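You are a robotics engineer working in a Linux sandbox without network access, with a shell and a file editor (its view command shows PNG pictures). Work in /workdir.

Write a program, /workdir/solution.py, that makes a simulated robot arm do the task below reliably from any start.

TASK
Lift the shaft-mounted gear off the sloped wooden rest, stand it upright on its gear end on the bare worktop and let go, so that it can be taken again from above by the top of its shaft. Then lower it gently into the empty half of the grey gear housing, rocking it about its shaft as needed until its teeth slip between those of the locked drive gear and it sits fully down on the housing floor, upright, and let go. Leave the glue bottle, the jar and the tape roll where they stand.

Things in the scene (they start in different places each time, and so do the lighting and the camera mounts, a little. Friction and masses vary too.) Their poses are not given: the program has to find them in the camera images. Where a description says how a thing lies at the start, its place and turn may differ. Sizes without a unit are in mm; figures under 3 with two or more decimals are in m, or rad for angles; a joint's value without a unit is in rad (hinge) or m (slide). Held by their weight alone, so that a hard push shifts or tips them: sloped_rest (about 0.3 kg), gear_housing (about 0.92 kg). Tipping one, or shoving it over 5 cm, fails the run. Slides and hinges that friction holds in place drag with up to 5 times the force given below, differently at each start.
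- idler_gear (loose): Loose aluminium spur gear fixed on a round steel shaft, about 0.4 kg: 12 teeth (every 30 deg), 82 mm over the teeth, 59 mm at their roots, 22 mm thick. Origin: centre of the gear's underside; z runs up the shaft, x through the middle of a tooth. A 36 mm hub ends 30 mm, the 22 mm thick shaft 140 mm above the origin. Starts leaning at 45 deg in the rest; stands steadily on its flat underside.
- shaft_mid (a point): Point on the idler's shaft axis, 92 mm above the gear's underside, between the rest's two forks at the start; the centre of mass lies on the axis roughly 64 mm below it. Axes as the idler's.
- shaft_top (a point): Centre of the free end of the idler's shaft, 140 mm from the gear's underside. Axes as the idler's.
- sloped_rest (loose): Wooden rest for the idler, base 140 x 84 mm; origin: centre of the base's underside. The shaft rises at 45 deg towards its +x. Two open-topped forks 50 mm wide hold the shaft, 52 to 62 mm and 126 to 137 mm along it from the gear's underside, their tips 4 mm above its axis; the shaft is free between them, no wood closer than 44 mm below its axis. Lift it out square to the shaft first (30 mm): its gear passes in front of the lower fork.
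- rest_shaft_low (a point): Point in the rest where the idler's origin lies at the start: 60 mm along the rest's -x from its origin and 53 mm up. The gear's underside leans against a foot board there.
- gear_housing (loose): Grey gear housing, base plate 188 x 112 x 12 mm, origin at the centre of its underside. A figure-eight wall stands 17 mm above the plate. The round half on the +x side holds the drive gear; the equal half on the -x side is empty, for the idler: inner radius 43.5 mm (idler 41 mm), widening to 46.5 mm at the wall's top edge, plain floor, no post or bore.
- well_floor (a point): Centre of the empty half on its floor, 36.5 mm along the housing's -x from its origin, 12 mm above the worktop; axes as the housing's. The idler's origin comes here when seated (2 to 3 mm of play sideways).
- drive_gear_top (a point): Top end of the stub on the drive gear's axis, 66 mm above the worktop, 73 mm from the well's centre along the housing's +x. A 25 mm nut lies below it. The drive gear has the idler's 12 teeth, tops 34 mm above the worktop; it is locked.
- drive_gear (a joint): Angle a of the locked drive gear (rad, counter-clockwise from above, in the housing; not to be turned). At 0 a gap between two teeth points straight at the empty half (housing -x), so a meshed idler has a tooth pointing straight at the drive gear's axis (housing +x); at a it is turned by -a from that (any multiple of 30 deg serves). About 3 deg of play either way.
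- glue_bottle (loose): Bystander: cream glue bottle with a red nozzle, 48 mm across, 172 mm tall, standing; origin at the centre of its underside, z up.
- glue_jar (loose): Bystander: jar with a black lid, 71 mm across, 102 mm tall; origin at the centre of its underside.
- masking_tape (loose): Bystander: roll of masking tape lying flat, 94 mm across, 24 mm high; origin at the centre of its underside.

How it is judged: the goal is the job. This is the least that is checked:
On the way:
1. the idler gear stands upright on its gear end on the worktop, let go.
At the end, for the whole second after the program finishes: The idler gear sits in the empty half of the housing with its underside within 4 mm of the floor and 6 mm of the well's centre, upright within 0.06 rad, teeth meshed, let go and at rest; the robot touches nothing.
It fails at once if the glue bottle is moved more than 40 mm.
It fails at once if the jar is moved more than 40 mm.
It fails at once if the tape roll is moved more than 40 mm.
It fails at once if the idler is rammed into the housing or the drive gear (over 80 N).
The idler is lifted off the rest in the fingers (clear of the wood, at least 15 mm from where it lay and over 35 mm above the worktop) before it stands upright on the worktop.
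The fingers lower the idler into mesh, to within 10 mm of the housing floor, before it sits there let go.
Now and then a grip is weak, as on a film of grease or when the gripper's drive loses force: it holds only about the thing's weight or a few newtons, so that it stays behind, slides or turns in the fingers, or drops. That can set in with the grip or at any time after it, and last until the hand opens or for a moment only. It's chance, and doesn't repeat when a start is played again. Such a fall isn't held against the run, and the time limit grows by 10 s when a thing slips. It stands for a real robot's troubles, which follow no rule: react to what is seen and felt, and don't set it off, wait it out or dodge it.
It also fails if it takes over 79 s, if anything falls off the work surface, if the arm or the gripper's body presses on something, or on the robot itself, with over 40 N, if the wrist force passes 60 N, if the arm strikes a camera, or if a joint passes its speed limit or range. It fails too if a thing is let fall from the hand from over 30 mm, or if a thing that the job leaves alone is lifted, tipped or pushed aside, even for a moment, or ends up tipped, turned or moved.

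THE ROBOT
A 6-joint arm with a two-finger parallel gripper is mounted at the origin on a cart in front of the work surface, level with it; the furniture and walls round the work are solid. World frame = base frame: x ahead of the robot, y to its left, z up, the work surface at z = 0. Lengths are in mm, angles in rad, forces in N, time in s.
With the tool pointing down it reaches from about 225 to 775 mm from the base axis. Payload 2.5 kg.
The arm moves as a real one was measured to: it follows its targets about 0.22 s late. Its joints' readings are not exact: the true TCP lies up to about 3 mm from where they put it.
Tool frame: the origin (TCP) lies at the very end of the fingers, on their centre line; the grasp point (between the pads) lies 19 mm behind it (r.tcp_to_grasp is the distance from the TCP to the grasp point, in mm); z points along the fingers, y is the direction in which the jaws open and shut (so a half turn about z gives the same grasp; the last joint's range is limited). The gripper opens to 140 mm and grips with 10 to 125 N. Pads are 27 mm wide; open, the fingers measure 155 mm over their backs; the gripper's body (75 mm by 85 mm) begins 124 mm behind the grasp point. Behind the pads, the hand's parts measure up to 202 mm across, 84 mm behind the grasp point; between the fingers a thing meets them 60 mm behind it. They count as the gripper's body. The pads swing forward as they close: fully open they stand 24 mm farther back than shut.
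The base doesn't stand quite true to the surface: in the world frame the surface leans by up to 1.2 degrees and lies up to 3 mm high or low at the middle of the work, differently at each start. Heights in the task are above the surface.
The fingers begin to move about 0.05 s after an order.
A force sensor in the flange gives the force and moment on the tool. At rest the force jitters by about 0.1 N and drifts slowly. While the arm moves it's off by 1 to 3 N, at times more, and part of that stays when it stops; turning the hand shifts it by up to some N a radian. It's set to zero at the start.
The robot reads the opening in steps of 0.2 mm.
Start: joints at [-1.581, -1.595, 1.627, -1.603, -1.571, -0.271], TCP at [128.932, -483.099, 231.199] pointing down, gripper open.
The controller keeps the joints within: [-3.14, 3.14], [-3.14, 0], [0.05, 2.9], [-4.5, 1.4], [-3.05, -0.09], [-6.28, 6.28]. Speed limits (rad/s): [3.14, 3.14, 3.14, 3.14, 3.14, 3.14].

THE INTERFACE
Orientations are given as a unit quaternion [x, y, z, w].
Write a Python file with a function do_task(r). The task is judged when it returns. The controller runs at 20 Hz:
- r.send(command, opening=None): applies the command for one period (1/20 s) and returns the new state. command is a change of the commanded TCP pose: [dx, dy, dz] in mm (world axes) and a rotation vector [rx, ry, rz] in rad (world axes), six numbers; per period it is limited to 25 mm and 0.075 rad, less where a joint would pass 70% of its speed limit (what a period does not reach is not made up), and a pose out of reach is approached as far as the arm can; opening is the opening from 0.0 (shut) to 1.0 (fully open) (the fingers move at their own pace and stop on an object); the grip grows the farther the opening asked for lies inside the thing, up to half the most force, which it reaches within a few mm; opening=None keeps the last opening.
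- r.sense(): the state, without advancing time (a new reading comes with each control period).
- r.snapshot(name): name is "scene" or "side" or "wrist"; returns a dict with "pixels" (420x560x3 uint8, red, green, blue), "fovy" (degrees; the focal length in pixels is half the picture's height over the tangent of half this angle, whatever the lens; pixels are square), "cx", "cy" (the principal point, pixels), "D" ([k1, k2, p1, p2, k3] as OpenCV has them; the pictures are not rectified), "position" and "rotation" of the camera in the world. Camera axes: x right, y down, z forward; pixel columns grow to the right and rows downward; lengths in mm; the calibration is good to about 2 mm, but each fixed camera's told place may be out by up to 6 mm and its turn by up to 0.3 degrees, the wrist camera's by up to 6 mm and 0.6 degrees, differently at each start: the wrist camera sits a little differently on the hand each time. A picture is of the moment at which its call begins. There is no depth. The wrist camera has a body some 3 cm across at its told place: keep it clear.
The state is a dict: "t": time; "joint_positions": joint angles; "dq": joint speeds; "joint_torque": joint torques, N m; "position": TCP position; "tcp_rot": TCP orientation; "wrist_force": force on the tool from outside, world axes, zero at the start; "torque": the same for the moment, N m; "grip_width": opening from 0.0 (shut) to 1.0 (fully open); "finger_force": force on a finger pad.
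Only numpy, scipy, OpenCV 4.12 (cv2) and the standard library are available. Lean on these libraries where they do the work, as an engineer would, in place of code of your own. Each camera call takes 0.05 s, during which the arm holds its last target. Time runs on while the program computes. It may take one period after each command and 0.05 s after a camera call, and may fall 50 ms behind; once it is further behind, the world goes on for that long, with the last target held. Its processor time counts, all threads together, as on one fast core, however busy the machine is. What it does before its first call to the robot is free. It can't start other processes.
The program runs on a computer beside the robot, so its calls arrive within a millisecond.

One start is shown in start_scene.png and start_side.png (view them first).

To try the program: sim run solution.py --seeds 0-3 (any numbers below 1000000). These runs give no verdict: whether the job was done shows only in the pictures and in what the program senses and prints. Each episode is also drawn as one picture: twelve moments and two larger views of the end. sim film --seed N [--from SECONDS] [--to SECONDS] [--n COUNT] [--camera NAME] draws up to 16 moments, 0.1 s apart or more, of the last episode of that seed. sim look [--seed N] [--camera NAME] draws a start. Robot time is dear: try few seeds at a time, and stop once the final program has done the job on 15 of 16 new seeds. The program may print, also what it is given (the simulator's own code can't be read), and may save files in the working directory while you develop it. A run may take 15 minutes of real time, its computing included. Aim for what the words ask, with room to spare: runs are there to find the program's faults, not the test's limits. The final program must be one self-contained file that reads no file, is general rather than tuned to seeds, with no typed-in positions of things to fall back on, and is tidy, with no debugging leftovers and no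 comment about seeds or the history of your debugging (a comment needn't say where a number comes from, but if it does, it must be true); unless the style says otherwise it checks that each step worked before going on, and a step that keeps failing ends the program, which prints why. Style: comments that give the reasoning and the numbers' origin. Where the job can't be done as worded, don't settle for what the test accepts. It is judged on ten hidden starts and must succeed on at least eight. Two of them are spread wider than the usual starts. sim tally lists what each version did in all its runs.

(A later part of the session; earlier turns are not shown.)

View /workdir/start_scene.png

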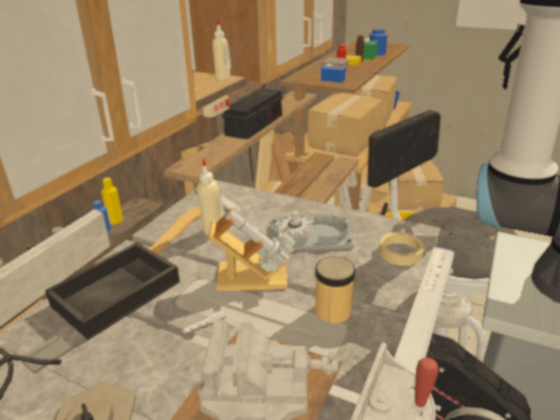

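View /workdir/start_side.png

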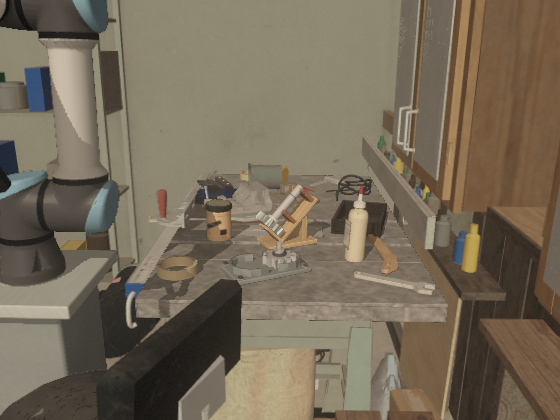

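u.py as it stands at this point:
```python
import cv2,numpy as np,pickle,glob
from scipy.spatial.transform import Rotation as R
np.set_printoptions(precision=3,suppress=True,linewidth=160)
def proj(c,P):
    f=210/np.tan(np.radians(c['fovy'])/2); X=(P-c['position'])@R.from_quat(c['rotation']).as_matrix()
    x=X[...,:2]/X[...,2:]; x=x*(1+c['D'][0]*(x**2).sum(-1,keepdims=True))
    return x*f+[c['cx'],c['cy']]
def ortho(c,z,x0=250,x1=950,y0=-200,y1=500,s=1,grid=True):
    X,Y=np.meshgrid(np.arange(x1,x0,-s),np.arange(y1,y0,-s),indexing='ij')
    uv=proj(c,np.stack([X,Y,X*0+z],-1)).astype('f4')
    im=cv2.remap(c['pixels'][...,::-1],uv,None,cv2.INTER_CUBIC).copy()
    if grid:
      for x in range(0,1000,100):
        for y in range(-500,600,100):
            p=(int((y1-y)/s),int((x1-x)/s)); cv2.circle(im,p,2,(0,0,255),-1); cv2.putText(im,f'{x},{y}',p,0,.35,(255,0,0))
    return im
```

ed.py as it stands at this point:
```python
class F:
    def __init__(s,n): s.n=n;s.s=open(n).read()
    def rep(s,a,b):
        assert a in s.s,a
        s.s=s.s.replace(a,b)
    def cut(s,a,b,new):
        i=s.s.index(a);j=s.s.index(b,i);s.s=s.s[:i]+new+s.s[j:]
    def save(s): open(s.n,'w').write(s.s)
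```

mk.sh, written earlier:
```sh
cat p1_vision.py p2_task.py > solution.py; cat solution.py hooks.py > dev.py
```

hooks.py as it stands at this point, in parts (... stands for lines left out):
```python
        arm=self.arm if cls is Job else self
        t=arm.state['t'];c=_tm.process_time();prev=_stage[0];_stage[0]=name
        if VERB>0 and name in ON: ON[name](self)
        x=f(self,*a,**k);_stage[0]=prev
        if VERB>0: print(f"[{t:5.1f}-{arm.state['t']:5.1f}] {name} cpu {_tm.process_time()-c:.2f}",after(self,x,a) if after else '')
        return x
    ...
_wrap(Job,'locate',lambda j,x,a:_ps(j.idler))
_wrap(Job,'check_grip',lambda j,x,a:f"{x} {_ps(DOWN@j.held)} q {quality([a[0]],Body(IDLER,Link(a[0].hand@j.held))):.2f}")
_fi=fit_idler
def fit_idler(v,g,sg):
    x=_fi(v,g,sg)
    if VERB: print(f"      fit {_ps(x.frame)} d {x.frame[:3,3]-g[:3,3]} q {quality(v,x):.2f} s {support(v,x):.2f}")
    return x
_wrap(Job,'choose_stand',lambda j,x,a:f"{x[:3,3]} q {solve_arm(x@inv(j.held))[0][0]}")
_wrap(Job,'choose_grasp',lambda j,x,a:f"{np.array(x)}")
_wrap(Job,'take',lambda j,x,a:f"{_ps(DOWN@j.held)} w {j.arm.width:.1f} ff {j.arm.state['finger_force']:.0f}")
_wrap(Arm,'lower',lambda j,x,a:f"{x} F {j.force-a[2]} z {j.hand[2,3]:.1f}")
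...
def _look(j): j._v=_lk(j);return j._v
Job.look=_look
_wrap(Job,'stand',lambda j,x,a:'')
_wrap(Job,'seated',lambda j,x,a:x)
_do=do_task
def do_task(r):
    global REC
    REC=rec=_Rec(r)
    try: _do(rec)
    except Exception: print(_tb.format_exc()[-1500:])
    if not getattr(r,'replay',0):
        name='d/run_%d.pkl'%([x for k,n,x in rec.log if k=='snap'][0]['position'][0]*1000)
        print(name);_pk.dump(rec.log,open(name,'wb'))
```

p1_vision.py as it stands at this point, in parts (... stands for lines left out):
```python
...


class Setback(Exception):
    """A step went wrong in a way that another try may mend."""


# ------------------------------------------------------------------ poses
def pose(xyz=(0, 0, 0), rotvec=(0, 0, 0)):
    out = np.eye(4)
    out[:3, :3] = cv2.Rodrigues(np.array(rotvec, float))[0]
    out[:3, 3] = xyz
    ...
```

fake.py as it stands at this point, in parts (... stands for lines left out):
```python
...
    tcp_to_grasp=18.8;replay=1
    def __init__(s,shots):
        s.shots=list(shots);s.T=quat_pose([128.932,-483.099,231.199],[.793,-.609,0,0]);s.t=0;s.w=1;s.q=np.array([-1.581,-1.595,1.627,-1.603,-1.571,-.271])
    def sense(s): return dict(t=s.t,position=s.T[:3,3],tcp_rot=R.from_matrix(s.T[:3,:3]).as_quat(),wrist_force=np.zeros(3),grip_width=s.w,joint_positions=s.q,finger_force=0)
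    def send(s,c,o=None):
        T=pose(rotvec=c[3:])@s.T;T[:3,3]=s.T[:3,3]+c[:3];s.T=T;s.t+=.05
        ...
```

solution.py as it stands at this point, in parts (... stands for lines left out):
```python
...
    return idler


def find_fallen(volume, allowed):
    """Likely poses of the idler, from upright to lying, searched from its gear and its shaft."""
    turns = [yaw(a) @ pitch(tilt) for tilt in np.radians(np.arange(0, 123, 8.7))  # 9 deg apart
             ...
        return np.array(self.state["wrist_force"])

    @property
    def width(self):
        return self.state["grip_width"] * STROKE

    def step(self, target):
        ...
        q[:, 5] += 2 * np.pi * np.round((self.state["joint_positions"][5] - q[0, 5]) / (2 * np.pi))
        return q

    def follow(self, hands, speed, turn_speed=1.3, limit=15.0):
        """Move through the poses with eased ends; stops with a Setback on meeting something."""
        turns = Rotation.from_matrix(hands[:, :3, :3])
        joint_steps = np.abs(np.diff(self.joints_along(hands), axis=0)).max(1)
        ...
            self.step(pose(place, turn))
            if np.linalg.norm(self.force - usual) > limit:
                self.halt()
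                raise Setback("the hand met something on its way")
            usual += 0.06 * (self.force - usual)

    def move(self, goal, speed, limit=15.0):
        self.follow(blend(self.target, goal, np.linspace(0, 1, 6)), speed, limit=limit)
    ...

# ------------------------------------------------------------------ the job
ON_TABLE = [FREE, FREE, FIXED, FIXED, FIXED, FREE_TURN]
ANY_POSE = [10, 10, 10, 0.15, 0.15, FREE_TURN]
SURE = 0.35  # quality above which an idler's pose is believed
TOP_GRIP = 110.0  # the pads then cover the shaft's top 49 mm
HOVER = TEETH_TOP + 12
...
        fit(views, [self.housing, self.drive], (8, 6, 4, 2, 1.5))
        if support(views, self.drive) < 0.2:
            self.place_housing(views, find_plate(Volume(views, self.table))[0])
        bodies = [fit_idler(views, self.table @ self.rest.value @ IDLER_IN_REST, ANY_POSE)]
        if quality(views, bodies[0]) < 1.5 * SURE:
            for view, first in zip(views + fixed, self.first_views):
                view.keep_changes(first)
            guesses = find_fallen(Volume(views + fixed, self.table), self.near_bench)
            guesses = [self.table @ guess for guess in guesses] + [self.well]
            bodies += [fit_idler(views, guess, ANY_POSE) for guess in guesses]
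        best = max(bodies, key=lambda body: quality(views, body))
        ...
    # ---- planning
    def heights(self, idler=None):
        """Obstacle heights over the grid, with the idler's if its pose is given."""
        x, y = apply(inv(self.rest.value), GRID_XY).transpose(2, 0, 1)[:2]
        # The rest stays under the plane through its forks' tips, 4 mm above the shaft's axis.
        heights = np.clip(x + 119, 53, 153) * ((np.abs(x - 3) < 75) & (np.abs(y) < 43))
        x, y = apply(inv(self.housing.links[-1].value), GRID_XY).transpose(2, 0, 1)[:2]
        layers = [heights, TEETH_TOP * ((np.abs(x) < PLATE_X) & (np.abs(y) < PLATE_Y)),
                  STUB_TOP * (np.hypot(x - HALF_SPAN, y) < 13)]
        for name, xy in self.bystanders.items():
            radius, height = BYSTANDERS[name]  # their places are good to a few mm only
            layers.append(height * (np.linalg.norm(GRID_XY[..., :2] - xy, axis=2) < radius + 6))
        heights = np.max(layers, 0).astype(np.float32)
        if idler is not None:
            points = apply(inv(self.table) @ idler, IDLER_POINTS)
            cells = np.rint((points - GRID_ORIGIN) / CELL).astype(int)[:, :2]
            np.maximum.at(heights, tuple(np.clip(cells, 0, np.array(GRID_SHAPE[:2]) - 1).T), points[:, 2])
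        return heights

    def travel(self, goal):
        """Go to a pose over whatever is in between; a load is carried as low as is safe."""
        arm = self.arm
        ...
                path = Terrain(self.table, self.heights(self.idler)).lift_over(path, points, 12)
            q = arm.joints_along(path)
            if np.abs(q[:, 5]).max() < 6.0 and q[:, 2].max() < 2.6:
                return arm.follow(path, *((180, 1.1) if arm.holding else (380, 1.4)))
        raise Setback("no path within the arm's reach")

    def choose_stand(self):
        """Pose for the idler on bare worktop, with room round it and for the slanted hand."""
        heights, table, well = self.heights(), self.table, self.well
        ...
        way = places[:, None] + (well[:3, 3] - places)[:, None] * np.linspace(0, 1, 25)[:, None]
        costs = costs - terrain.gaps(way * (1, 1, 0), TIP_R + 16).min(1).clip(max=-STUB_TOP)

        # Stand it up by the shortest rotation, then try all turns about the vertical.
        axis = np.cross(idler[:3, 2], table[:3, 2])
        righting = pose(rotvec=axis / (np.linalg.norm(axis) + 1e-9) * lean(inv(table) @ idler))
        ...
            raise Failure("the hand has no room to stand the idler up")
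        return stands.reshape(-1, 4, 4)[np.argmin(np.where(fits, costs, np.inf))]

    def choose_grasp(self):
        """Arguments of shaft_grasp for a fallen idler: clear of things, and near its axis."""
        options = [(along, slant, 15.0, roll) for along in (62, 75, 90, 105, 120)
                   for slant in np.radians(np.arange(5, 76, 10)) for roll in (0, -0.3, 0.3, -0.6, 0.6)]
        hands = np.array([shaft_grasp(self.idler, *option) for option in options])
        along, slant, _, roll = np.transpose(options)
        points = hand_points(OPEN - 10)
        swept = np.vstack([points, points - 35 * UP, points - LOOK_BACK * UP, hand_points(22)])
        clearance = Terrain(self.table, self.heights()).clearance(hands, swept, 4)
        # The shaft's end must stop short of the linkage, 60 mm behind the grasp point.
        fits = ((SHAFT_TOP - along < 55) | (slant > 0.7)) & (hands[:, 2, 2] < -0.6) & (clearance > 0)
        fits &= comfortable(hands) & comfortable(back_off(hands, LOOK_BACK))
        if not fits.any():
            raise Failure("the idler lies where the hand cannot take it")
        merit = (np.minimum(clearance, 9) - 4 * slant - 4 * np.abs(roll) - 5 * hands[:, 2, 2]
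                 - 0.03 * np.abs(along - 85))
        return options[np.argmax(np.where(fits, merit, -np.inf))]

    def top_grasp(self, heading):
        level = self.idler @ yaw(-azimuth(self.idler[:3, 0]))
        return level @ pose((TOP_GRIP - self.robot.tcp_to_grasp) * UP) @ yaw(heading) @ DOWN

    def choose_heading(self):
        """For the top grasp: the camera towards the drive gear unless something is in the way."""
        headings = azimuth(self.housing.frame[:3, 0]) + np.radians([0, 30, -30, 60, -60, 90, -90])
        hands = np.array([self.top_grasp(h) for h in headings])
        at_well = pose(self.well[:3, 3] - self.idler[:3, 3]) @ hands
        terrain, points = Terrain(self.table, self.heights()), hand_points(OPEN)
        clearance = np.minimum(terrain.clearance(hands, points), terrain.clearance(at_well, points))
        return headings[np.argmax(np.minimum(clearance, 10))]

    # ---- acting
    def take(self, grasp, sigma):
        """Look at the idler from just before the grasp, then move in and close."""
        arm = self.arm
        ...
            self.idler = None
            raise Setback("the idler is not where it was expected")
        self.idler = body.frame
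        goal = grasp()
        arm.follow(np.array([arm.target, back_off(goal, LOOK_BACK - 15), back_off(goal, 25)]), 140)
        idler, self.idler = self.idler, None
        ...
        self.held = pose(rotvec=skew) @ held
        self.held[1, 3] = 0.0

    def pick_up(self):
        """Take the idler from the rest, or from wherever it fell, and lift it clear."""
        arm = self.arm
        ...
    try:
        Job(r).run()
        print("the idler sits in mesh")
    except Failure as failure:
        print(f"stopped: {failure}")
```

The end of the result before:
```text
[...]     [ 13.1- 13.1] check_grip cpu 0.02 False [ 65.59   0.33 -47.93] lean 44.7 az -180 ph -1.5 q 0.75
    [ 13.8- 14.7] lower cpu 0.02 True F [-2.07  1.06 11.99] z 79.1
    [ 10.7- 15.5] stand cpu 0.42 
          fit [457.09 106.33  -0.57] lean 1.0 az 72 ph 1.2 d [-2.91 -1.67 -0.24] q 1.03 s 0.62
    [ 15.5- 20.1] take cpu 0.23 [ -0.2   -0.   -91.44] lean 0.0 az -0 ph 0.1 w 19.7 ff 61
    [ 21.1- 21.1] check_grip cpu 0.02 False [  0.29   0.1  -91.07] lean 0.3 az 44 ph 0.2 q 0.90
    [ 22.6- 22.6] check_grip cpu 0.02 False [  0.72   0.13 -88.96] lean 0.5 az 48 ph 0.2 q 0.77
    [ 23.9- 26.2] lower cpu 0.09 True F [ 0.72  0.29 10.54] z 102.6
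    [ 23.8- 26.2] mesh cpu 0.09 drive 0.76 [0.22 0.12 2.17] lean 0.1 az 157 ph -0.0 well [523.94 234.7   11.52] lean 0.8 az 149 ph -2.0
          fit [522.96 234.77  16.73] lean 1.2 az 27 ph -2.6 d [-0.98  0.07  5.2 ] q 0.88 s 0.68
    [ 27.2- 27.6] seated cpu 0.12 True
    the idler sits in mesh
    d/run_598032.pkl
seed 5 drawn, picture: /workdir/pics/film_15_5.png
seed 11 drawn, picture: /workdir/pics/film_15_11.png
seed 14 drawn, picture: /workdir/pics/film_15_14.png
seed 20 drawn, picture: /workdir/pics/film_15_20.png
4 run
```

```bash
cd /workdir; sed -i "s/\[x for k,n,x in rec.log if k=='snap'\]\[0\]/[x for k,n,x in rec.log if n is not None and k=='snap' and n=='scene'][0]/" hooks.py; cat > t10.py <<'E'
from u import *
for f in sorted(glob.glob('d/run_598*')):
    L=[x for k,a,x in pickle.load(open(f,'rb')) if k=='send']
    t=np.array([s['t'] for s in L]);F=np.array([s['wrist_force'] for s in L]);v=np.r_[0,np.linalg.norm(np.diff([s['position'] for s in L],axis=0),axis=1)*20]
    hold=np.array([s['finger_force']>30 for s in L]);seg=np.cumsum(np.r_[0,np.diff(hold.astype(int))>0])
    for k in np.unique(seg[hold]):
        i=np.where(hold&(seg==k))[0][24:];i=i[:np.where(v[i]>30)[0][-1]]
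        z=F[i,2];two=np.minimum(z[1:],z[:-1]);base=np.array([np.median(z[max(n-10,0):max(n-2,1)]) for n in range(len(two))])
        u=F[i[0]].copy();m=0
        for x in F[i]: m=max(m,np.linalg.norm(x-u));u+=.15*(x-u)
        print(f,k,len(i),'rise2',(two-base).max().round(1),'norm',round(m,1))
E
python3 t10.py
```

View /workdir/pics/film_15_5.png

```text
d/run_598032.pkl 1 42 rise2 2.2 norm 3.0
d/run_598032.pkl 2 26 rise2 1.3 norm 1.8
d/run_598035.pkl 1 66 rise2 2.2 norm 6.0
d/run_598035.pkl 2 26 rise2 0.6 norm 2.1
d/run_598037.pkl 1 58 rise2 1.2 norm 2.5
d/run_598037.pkl 2 38 rise2 1.6 norm 2.1
d/run_598039.pkl 1 39 rise2 1.4 norm 2.9
d/run_598039.pkl 2 28 rise2 0.3 norm 2.0
d/run_598041.pkl 1 55 rise2 2.1 norm 2.7
d/run_598041.pkl 2 36 rise2 1.4 norm 2.0
```

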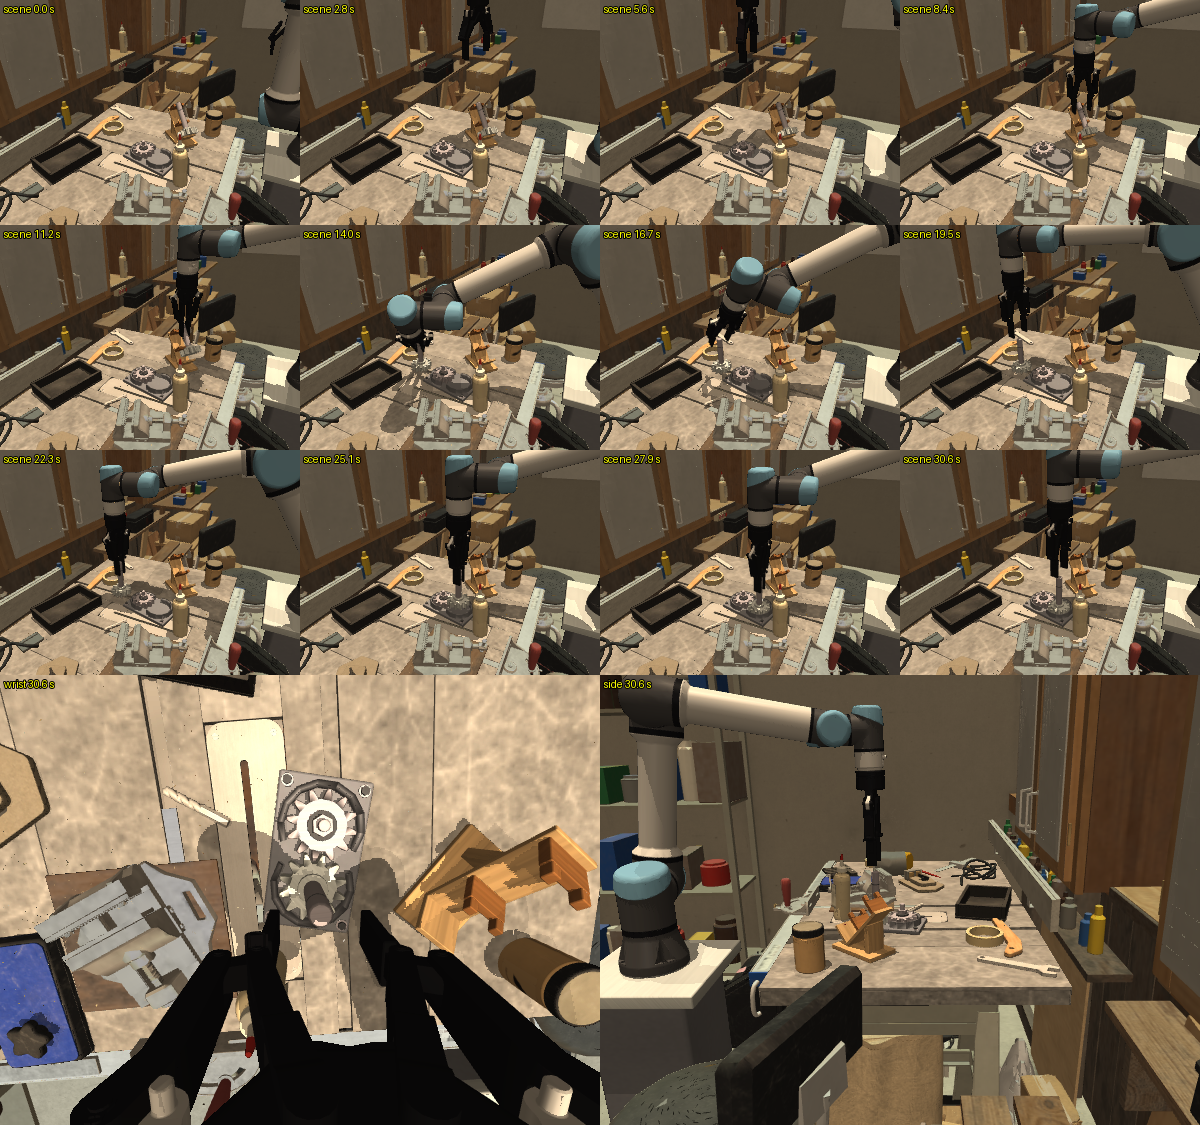

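```bash
cd /workdir; python3 - <<'E'
from ed import F
f=F('p1_vision.py')
f.rep('''    """A step went wrong in a way that another try may mend."""
''','''    """A step went wrong in a way that another try may mend."""


class Jolt(Setback):
    """A move was stopped because the force on the hand changed."""
''')
f.save()
f=F('p2_task.py')
f.cut("def fit_idler","def find_fallen",'''def fit_idler(views, guess, sideways=10.0, height=10.0, tilt=0.15):
    """Measure the idler near a guess that may be off by the given amounts."""
    idler = Body(IDLER, Link(pose(guess[:3, 3]), [sideways, sideways, height] + [FIXED] * 3),
                 Link(pose(rotvec=rotvec_of(guess)), [FIXED] * 3 + [tilt, tilt, FREE_TURN]))
    fit(views, [idler], (6, 4, 3))
    find_teeth(views, idler)
    fit(views, [idler], (3, 2, 1.5, 1.5))
    return idler


''')
f.rep('ANY_POSE = [10, 10, 10, 0.15, 0.15, FREE_TURN]\n','')
f.rep(", ANY_POSE)",")")
f.rep('stops with a Setback on meeting something','stops with a Jolt if the force jumps')
f.rep('raise Setback("the hand met something on its way")','raise Jolt("the hand met something on its way")')
f.rep("usual += 0.06 *","usual += 0.15 *")
f.rep("limit=15.0","limit=12.0")
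f.rep('''    @property
    def width(self):''','''    @property
    def twist(self):
        """Moment about the vertical, N m."""
        return self.state["torque"][2]

    @property
    def width(self):''')
f.rep("    def travel(self, goal):","    def travel(self, goal, limit=12.0):")
f.rep("else (380, 1.4)))","else (380, 1.4)), limit)")
f.cut("        x, y = apply(inv(self.rest.value)","        for name, xy in self.bystanders",'''        x, y = apply(inv(self.rest.value), GRID_XY).transpose(2, 0, 1)[:2]
        # The rest from the side: the sloping board 44 mm under the shaft, and three peaks
        # with 45 degree flanks, which are the foot board and the tips of the two forks.
        wood = np.max([np.minimum(x + 51, 120), 53 - np.abs(x + 60),
                       (100 - np.abs(x + 19)) * (x > -30), (153 - np.abs(x - 34)) * (x > 23)], 0)
        layers = [np.where(np.abs(y) < 34, wood, 12) * ((np.abs(x - 3) < 75) & (np.abs(y) < 43))]
        x, y = apply(inv(self.housing.links[-1].value), GRID_XY).transpose(2, 0, 1)[:2]
        from_well, from_drive = np.hypot(x + HALF_SPAN, y), np.hypot(x - HALF_SPAN, y)
        layers += [BOLT_Z * ((np.abs(x) < PLATE_X) & (np.abs(y) < PLATE_Y)),
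                   WALL_TOP * ((from_well > 42) & (from_well < 56)),
                   TEETH_TOP * (from_drive < 56), STUB_TOP * (from_drive < 13)]
''')
f.cut("    def choose_stand(self)","        # Stand it up by",'''    def room(self):
        """For each cell, the radius of the bare worktop round it."""
        return ndimage.distance_transform_edt(self.bare & (self.heights() == 0)) * CELL

    def choose_place(self, start):
        """The best cells to stand the idler on, with their costs."""
        heights, room = self.heights(), self.room()
        # Well inside the bench's outline, in case it is dropped.
        solid = ndimage.binary_opening(self.bare | (heights > 0), np.ones((9, 9)))
        outline = cv2.convexHull(cv2.findNonZero(solid.astype(np.uint8)))
        bench = cv2.fillConvexPoly(np.zeros(solid.shape, np.uint8), outline, 1)
        inland = ndimage.distance_transform_edt(bench) * CELL
        usable = room > TIP_R + 8
        usable[1::2] = usable[:, 1::2] = False
        if not usable.any():
            raise Failure("there is no bare worktop to stand the idler on")
        places = GRID_XY[usable]
        costs = -3 * np.minimum(room[usable], 70) - np.minimum(inland[usable], 150)
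        # Short ways there and on to the well, over low things and wide of the bystanders.
        terrain = Terrain(np.eye(4), heights)
        for end in (start, self.well[:3, 3]):
            way = np.linspace(places, end * (1, 1, 0), 25)
            toll = 0.2 - 0.006 * terrain.gaps(way, TIP_R).mean(0)
            costs += toll * np.linalg.norm(way[-1] - way[0], axis=1)
            for name, xy in self.bystanders.items():
                gap = np.linalg.norm(way[..., :2] - xy, axis=2).min(0) - BYSTANDERS[name][0]
                costs += 1.5 * np.maximum(TIP_R + 45 - gap, 0)
        best = np.argsort(costs)[:160]
        return places[best], costs[best]

    def choose_stand(self):
        """Pose for the idler on bare worktop, with room round it and for the slanted hand."""
        heights, table = self.heights(), self.table
        idler = self.arm.target @ self.held
        places, costs = self.choose_place(idler[:3, 3])
''')
f.cut("    def choose_grasp","    def top_grasp",'''    def choose_grasp(self):
        """Arguments of shaft_grasp and an opening for a fallen idler.

        The nearer the hand is to the shaft's axis, the less it must slant to stand it up.
        """
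        rolls = np.radians(np.arange(-180, 180, 15))
        options = [(along, slant, self.robot.tcp_to_grasp - 1, roll) for roll in rolls
                   for along in (62, 75, 90, 105, 120) for slant in np.radians(np.arange(5, 76, 10))]
        hands = np.array([shaft_grasp(self.idler, *option) for option in options])
        along, slant, _, _ = np.transpose(options)
        # The shaft's end must stop short of the linkage, 60 mm behind the grasp point.
        fits = ((SHAFT_TOP - along < 55) | (slant > 0.7)) & (hands[:, 2, 2] < -0.6)
        fits &= comfortable(hands) & comfortable(back_off(hands, LOOK_BACK))
        merit = (-4 * slant - 5 * hands[:, 2, 2] - 6 * np.abs(hands[:, 2, 1])
                 + hands[:, :3, 0] @ self.arm.target[:3, 0] - 0.03 * np.abs(along - 85))
        terrain = Terrain(self.table, self.heights())
        for opening, least in ((OPEN, 4), (40.0, 0), (34.0, -5)):
            points = hand_points(opening)
            swept = np.vstack([points, hand_points(2 * SHAFT_R), points - 35 * UP,
                               points - LOOK_BACK * UP])
            clearance = np.full(len(hands), -np.inf)
            clearance[fits] = terrain.clearance(hands[fits], swept, 4)
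            if clearance.max() > least:
                merit = np.where(clearance > least, merit + np.minimum(clearance, 9), -np.inf)
                return options[np.argmax(merit)], opening
        raise Failure("the idler lies where the hand cannot take it")

''')
f.cut("    def take(self","        goal = grasp()",'''    def take(self, grasp, opening=OPEN):
        """Look at the idler from just before the grasp, then move in and close."""
        arm = self.arm
        arm.opening = opening
        self.travel(back_off(grasp(), LOOK_BACK))
        view = self.look()
        # One picture tells the height poorly, so that is mostly kept.
        body = fit_idler([view], self.idler, sideways=5, height=1, tilt=0.02)
        if quality([view], body) < SURE:
            raise Setback("the idler is not where it was expected")
        self.idler = body.frame
''')
f.cut("    def pick_up(self)","def do_task",'''    def verify_grip(self):
        view = self.look()
        if self.check_grip(view):
            raise Setback("the idler has moved in the fingers")
        return view

    def carry(self, goal):
        """Travel with the idler, and look at the grip on arrival or when a jolt is felt.

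        A smooth carry stays within 3 N of its recent force; losing the weight is 4 N.
        """
        for limit in (3.6, 5.0, 12.0):
            try:
                self.travel(goal, limit)
            except Jolt:
                self.verify_grip()
            else:
                return self.verify_grip()
        raise Setback("the idler keeps meeting something")

    def out_of_rest(self):
        """The direction square to the shaft, in which the gear passes the lower fork."""
        return -(self.table @ self.rest.value @ IDLER_IN_REST)[:3, 0]

    def pick_up(self):
        """Take the idler from the rest, or from wherever it fell, and lift it clear."""
        arm = self.arm
        idler = inv(self.table) @ self.idler
        rest = pose(idler[:3, 3]) @ yaw(azimuth(idler[:3, 2])) @ pose(-IDLER_IN_REST[:3, 3])
        if (abs(lean(idler) - np.pi / 4) < 0.1 and abs(rest[2, 3]) < 7
                and np.linalg.norm((rest - self.rest.value)[:2, 3]) < 35):
            rest[2, 3] = 0
            self.rest = Link(rest)
            # An upright hand at shaft_mid has about 7 mm to spare towards either fork.
            self.take(lambda: shaft_grasp(self.idler, 92, np.pi / 4, self.robot.tcp_to_grasp))
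            # The first 3 mm go straight up, or the gear would drag the rest by its foot board.
            way = [0 * UP, 3 * UP, 3 * UP + 30 * self.out_of_rest()]
        else:
            grasp, opening = self.choose_grasp()
            self.take(lambda: shaft_grasp(self.idler, *grasp), opening)
            way = [0 * UP, HOVER * UP]
        arm.follow(np.array([pose(shift) @ arm.target for shift in way]), 70, limit=20)
        self.verify_grip()

    def set_down(self, distance):
        """Lower the upright idler until it touches, let go and draw back."""
        arm = self.arm
        arm.settle(1.0)
        # Even a weak grip shows the touch, as the idler's 4 N come off the hand.
        arm.lower(distance, 10, arm.mean_force(2), 3.0)
        idler = arm.hand @ self.held
        arm.release()
        self.stood = True
        arm.move(back_off(arm.target, 50), 150)
        self.idler = idler

    def stand(self):
        """Put the held idler upright on bare worktop."""
        stand = self.choose_stand()
        self.carry(stand @ pose(12 * UP) @ inv(self.held))
        self.arm.move(stand @ pose(6 * UP) @ inv(self.held), 40)
        self.set_down(40)
        self.idler = stand

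    def secure(self):
        """After a slip in the fingers, get the idler down so that it can be taken afresh."""
        arm = self.arm
        idler = inv(self.table) @ arm.target @ self.held
        cell = np.argmin(np.linalg.norm(GRID_XY - idler[:3, 3], axis=2))
        in_well = inv(self.well) @ arm.target @ self.held
        if self.stood and lean(idler) < 0.1:
            if np.hypot(*in_well[:2, 3]) < 5:
                return self.set_down(max(in_well[2, 3], 0) + 10)
            if self.room().flat[cell] > TIP_R:
                arm.move(pose(-max(idler[2, 3] - 10, 0) * UP) @ arm.target, 50, limit=5)
                return self.set_down(25)
        # It may be resting on something: see that it comes along before moving sideways.
        x, y, _ = apply(inv(self.rest.value), idler[:3, 3])
        hooked = -85 < x < 0 and abs(y) < 50 and idler[2, 3] < 100  # under the lower fork's tips
        arm.move(pose(20 * (self.out_of_rest() if hooked else UP)) @ arm.target, 70)
        self.verify_grip()
        self.stand()

    def seat(self):
        """Take the standing idler from above and lower it into mesh."""
        arm = self.arm
        heading = self.choose_heading()
        self.take(lambda: self.top_grasp(heading))
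        start = inv(self.table) @ arm.target @ self.held
        arm.move(pose(max(HOVER - start[2, 3], 20) * UP) @ arm.target, 90, limit=20)
        self.verify_grip()

        def over_well(height):
            """The hand's pose with the idler in phase over the well, by the smallest turn."""
            well = self.well
            turn = azimuth((inv(well) @ arm.target @ self.held)[:3, 0])
            return well @ pose(height * UP) @ yaw(turn - wrap(turn, PITCH)) @ inv(self.held)

        # Idler and housing are measured in one picture, so the camera's errors cancel.
        view = self.carry(over_well(HOVER - FLOOR_Z))
        idler = Body(IDLER, Link(view.hand @ self.held))
        fit([view], [self.housing, self.drive], (6, 4, 3, 2, 1.5, 1.5), [idler])
        if support([view], self.drive, [idler]) < 0.15:
            raise Setback("the drive gear is not where it was")
        arm.move(over_well(TEETH_TOP - FLOOR_Z + 6), 40)
        arm.settle()
        self.mesh()
        arm.release()
        arm.move(pose(LOOK_BACK * UP) @ arm.target, 150)

    def height_in_well(self):
        return (inv(self.well) @ self.arm.hand @ self.held)[2, 3]

    def mesh(self):
        """Feel the way down to the floor, rocking ever wider where the idler sticks."""
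        arm = self.arm
        free = arm.mean_force()
        for limit, swing in ((3.5, 0.1), (6.0, 0.2), (6.0, PITCH / 2), (8.0, None)):
            arm.lower(self.height_in_well() + 7, 12, free, limit)
            self.verify_grip()
            # Teeth or wall stop it some 17 mm up; the height is good to about 4 mm.
            if self.height_in_well() < 7:
                return
            if swing:
                self.rock(swing, free)
        raise Setback("the teeth do not mesh")

    def rock(self, swing, free):
        """Turn to and fro about the shaft under a load of 5 N, until the idler sinks."""
        arm = self.arm
        top, twist, rate = self.height_in_well(), arm.twist, 0.012
        angle = 0.0
        for goal in (swing, -swing, 0.0):
            step = np.copysign(rate, goal - angle)
            # A growing moment means flank on flank; more would turn the housing.
            while abs(goal - angle) > rate and (twist - arm.twist) * np.sign(step) < 0.15:
                # Yielding sideways too lets the wall's bevel centre the gear.
                shift = np.clip(0.02 * (arm.force - free - 5 * UP), -0.3, 0.3)
                arm.step(pose(shift) @ arm.target @ self.held @ yaw(step) @ inv(self.held))
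                angle += step
                if self.height_in_well() < top - 1.5:
                    return arm.halt()

    def verify_seat(self):
        """Look from above whether the idler sits upright and fully down in the well."""
        view = self.look()
        body = fit_idler([view], self.well, sideways=3, height=4, tilt=0.03)
        fit([view], [self.housing, self.drive], (3, 2, 1.5), [body])
        off = inv(self.well) @ body.frame
        # The bright gear looks a little large, so up to 5 mm too high; unmeshed it is 17 mm up.
        if not (quality([view], body) > 0.7 * SURE and np.hypot(*off[:2, 3]) < 5
                and abs(off[2, 3]) < 10 and lean(off) < 0.05):
            raise Setback("the idler does not sit in the well")

    def advance(self):
        """Do the step that the idler's present state calls for. True when the job is done."""
        if self.arm.holding:
            self.secure()
        elif self.idler is None:
            self.locate()
        elif self.stood and lean(self.idler) < 0.45:
            self.seat()
            self.verify_seat()
            return True
        else:
            self.pick_up()
            self.stand()
        return False

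    def run(self):
        self.survey()
        for _ in range(8):
            try:
                while not self.advance():
                    pass
                return
            except Setback as setback:
                print(f"{self.arm.state['t']:.1f} s: {setback}")
                self.idler = None
        raise Failure("too many setbacks")


''')
f.rep("except Failure as failure:","except (Failure, Setback) as failure:")
f.save()
f=F('hooks.py')
f.rep("def fit_idler(v,g,sg):\n    x=_fi(v,g,sg)","def fit_idler(v,g,**k):\n    x=_fi(v,g,**k)")
f.rep("_wrap(Job,'seated',lambda j,x,a:x)","""_wrap(Job,'verify_seat');_wrap(Job,'secure');_wrap(Job,'rock',lambda j,x,a:j.height_in_well());_wrap(Job,'seat');_wrap(Job,'pick_up');_wrap(Job,'carry')
def slip(stage,nth,delay,dur,op=23.0):
    "loosen the grip `delay` s after the nth call of a stage, for dur s or until the hand opens"
    st={'n':0,'k':0,'on':False}
    prev=ON.get(stage)
    def start(obj):
        if prev: prev(obj)
        st['n']+=1
        if st['n']!=nth: return
        def fault(o):
            if o>0.3 and st['on']: REC.fault=None;return o
            if o>0 and not st['on']: return o
            st['k']+=1;t=st['k']*.05
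            if t<=delay: return o
            if not st['on']: print('   >>> injected slip');st['on']=True
            if t>delay+dur+1e-6: REC.fault=None;return o
            return max(o,op/140)
        REC.fault=fault
    ON[stage]=start
#FAULT""")
f.rep("lambda j,x,a:f\"{np.array(x)}\"","lambda j,x,a:f\"{np.array(x[0])} {x[1]}\"")
f.rep("        x=f(self,*a,**k);_stage[0]=prev","        x=f(self,*a,**k)")
f.save()
f=F('fake.py');f.rep("finger_force=0)","finger_force=0,torque=np.zeros(3))");f.save()
E
cat > inj.sh <<'E'
# usage: inj.sh seed "slip(...)"
sed "s|^#FAULT|$2|" dev.py > inj.py; sim run inj.py --seeds $1 | sed 's/ cpu [0-9.]*//'
E
sh mk.sh; sh inj.sh 21 "slip('carry',1,0.9,0.6,30)"; sh inj.sh 22 "slip('carry',2,0.65,1.5,23)"
```

```text
seed 21: ran (22.57 s, 2.82 s of it while the program computed)
  peaks (forces smoothed over 0.04 s; joint_speed as a share of its limit): {'wrist_N': 5.81, 'joint_speed': 0.59}
  printed:
    [  0.0-  5.7] survey mount [-1.47  2.04  1.26 -0.15 -0.14 -0.63] tab [ 0.24 -0.03  0.8 ] idler [524.4  315.43  53.68] lean 45.3 az -22 ph 6.3 well [556.41  44.87  12.31] lean 0.8 az 2 ph 7.4 {'glue': array([392., -60.]), 'jar': array([764., 124.]), 'tape': array([420., 292.])}
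          fit [524.49 313.24  53.57] lean 45.0 az -21 ph 7.5 d [ 0.09 -2.19 -0.11] q 0.77 s 0.44
    [  5.7- 10.1] take [ 65.11  -0.   -46.48] lean 45.0 az -180 ph -1.1 w 19.2 ff 61
    [ 11.1- 11.1] check_grip False [ 64.92   0.48 -45.72] lean 45.7 az -180 ph -1.1 q 0.69
    [  5.7- 11.1] pick_up 
    [ 11.1- 11.1] choose_stand [500.01 184.     1.02] q [ 0.41 -1.43  2.38 -3.14 -2.09 -2.54]
       >>> injected slip
    12.9 s: the idler slipped out of the fingers
          fit [523.62 324.18  50.29] lean 45.1 az -27 ph 5.6 d [-0.78  8.76 -3.31] q 0.10 s 0.08
          fit [447.71 215.85  36.37] lean 88.0 az 156 ph -4.8 d [1.49 4.8  1.52] q 0.27 s 0.13
          fit [446.67 224.52  45.72] lean 101.3 az 161 ph 7.0 d [ -8.45  -0.96 -10.64] q 0.52 s 0.30
          fit [447.23 222.9   47.1 ] lean 102.6 az 160 ph -1.8 d [0.59 9.21 0.23] q 0.50 s 0.28
          fit [448.53 226.21  42.25] lean 97.7 az 162 ph 11.6 d [-7.76  1.24 -9.39] q 0.38 s 0.18
          fit [560.28  45.16  14.  ] lean 3.7 az 155 ph 8.3 d [ 3.51 -0.    1.7 ] q 0.00 s 0.05
          fit [446.61 224.51  45.5 ] lean 101.4 az 161 ph 6.3 d [-0.05 -0.01 -0.22] q 0.52 s 0.30
    [ 12.9- 19.1] locate [446.61 224.51  45.5 ] lean 101.4 az 161 ph 6.3
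    stopped: the idler lies where the hand cannot take it
    d/run_216344.pkl
seed 21 drawn, picture: /workdir/pics/film_16_21.png
1 run
seed 22: ran (45.16 s, 2.51 s of it while the program computed)
  peaks (forces smoothed over 0.04 s; joint_speed as a share of its limit): {'wrist_N': 11.32, 'joint_speed': 0.59}
  printed:
    [  0.0-  5.7] survey mount [-2.08 -0.95 -2.39 -0.25  0.04 -0.41] tab [-0.68 -0.83  0.3 ] idler [515.98  -2.47  54.41] lean 45.2 az 18 ph -12.7 well [528.92 285.89   9.16] lean 0.9 az 70 ph 11.4 {'glue': array([752., 116.]), 'jar': array([384., -52.]), 'tape': array([392., 300.])}
          fit [516.99  -2.45  54.25] lean 46.1 az 18 ph -12.7 d [ 1.01  0.02 -0.16] q 0.86 s 0.45
    [  5.7-  9.9] take [ 65.18  -0.   -46.49] lean 45.0 az -180 ph -0.2 w 19.2 ff 61
    [ 10.9- 10.9] check_grip False [ 64.49   0.35 -47.37] lean 45.8 az -180 ph 0.1 q 0.76
    [  5.7- 10.9] pick_up 
    [ 10.9- 10.9] choose_stand [484.   120.    -0.18] q [-0.58 -1.69  2.41 -2.28 -0.79  1.55]
    [ 13.4- 13.4] check_grip False [ 65.2    0.45 -46.28] lean 44.6 az -180 ph 0.1 q 0.92
    [ 10.9- 13.4] carry 
    [ 14.1- 14.8] lower True F [-4.63 -2.96 13.59] z 79.5
    [ 10.9- 15.7] stand 
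          fit [482.14 119.86  -0.06] lean 1.5 az 22 ph -2.3 d [-1.86 -0.15  0.12] q 1.09 s 0.65
    [ 15.7- 20.4] take [ -0.18  -0.   -91.47] lean 0.0 az -0 ph -11.0 w 19.7 ff 61
    [ 21.5- 21.5] check_grip False [ -0.07   0.19 -90.96] lean 0.3 az 19 ph -10.7 q 0.93
       >>> injected slip
    [ 22.7- 22.7] check_grip True [  -2.39   -1.42 -110.97] lean 2.2 az 8 ph 13.8 q 0.79
    22.7 s: the idler has moved in the fingers
    [ 23.5- 23.5] check_grip True [  -2.67   -2.19 -138.85] lean 4.5 az 3 ph -13.5 q 0.97
    23.5 s: the idler has moved in the fingers
    24.0 s: the idler slipped out of the fingers
          fit [519.66  -3.19  56.21] lean 45.7 az 17 ph -7.0 d [ 3.68 -0.73  1.76] q -0.02 s -0.01
          fit [505.02 198.64  12.86] lean 14.4 az -70 ph 1.0 d [-3.01 -8.72  8.94] q 1.00 s 0.60
          fit [504.87 198.35  13.24] lean 14.2 az -66 ph 1.9 d [ 6.4   3.19 -6.91] q 0.98 s 0.59
          fit [504.99 198.66  12.62] lean 14.5 az -70 ph 0.9 d [-3.05 -7.65  6.56] q 0.99 s 0.60
          fit [504.75 198.3   13.36] lean 14.3 az -65 ph 1.9 d [ 2.15 10.   -9.53] q 0.98 s 0.59
          fit [533.41 274.24  30.9 ] lean 1.4 az 174 ph 14.3 d [  4.31 -11.71  21.74] q -0.06 s -0.01
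          fit [504.99 198.59  12.98] lean 14.5 az -69 ph 1.0 d [-0.03 -0.05  0.12] q 0.98 s 0.59
    [ 24.0- 29.6] locate [505.02 198.64  12.86] lean 14.4 az -70 ph 1.0
          fit [504.96 197.82  12.87] lean 14.9 az -64 ph 0.9 d [-0.05 -0.82  0.01] q 1.06 s 0.66
    [ 29.6- 36.8] take [ -0.15  -0.   -91.4 ] lean 0.0 az -0 ph -7.5 w 19.4 ff 61
    [ 37.7- 37.7] check_grip False [  0.17  -0.02 -92.34] lean 0.0 az 3 ph -7.3 q 0.87
    [ 39.0- 39.0] check_grip False [ -0.28   0.02 -94.17] lean 0.2 az 167 ph -7.4 q 0.64
    [ 37.7- 39.0] carry 
    [ 40.2- 42.5] lower True F [ 0.08 -0.48 13.53] z 107.1
    [ 42.5- 42.5] check_grip False [ -1.3    0.04 -96.02] lean 0.3 az 161 ph -7.6 q 0.67
    [ 40.1- 42.5] mesh drive 0.71 [-0.54  0.23  1.92] lean 0.2 az 166 ph -0.2 well [528.48 284.39   9.19] lean 0.9 az 70 ph 10.6
    [ 29.6- 43.5] seat 
          fit [528.02 284.89  10.45] lean 1.0 az -6 ph 10.5 d [-0.46  0.5   1.26] q 0.70 s 0.50
    [ 43.5- 43.8] verify_seat 
    the idler sits in mesh
    d/run_194170.pkl
seed 22 drawn, picture: /workdir/pics/film_17_22.png
1 run
```

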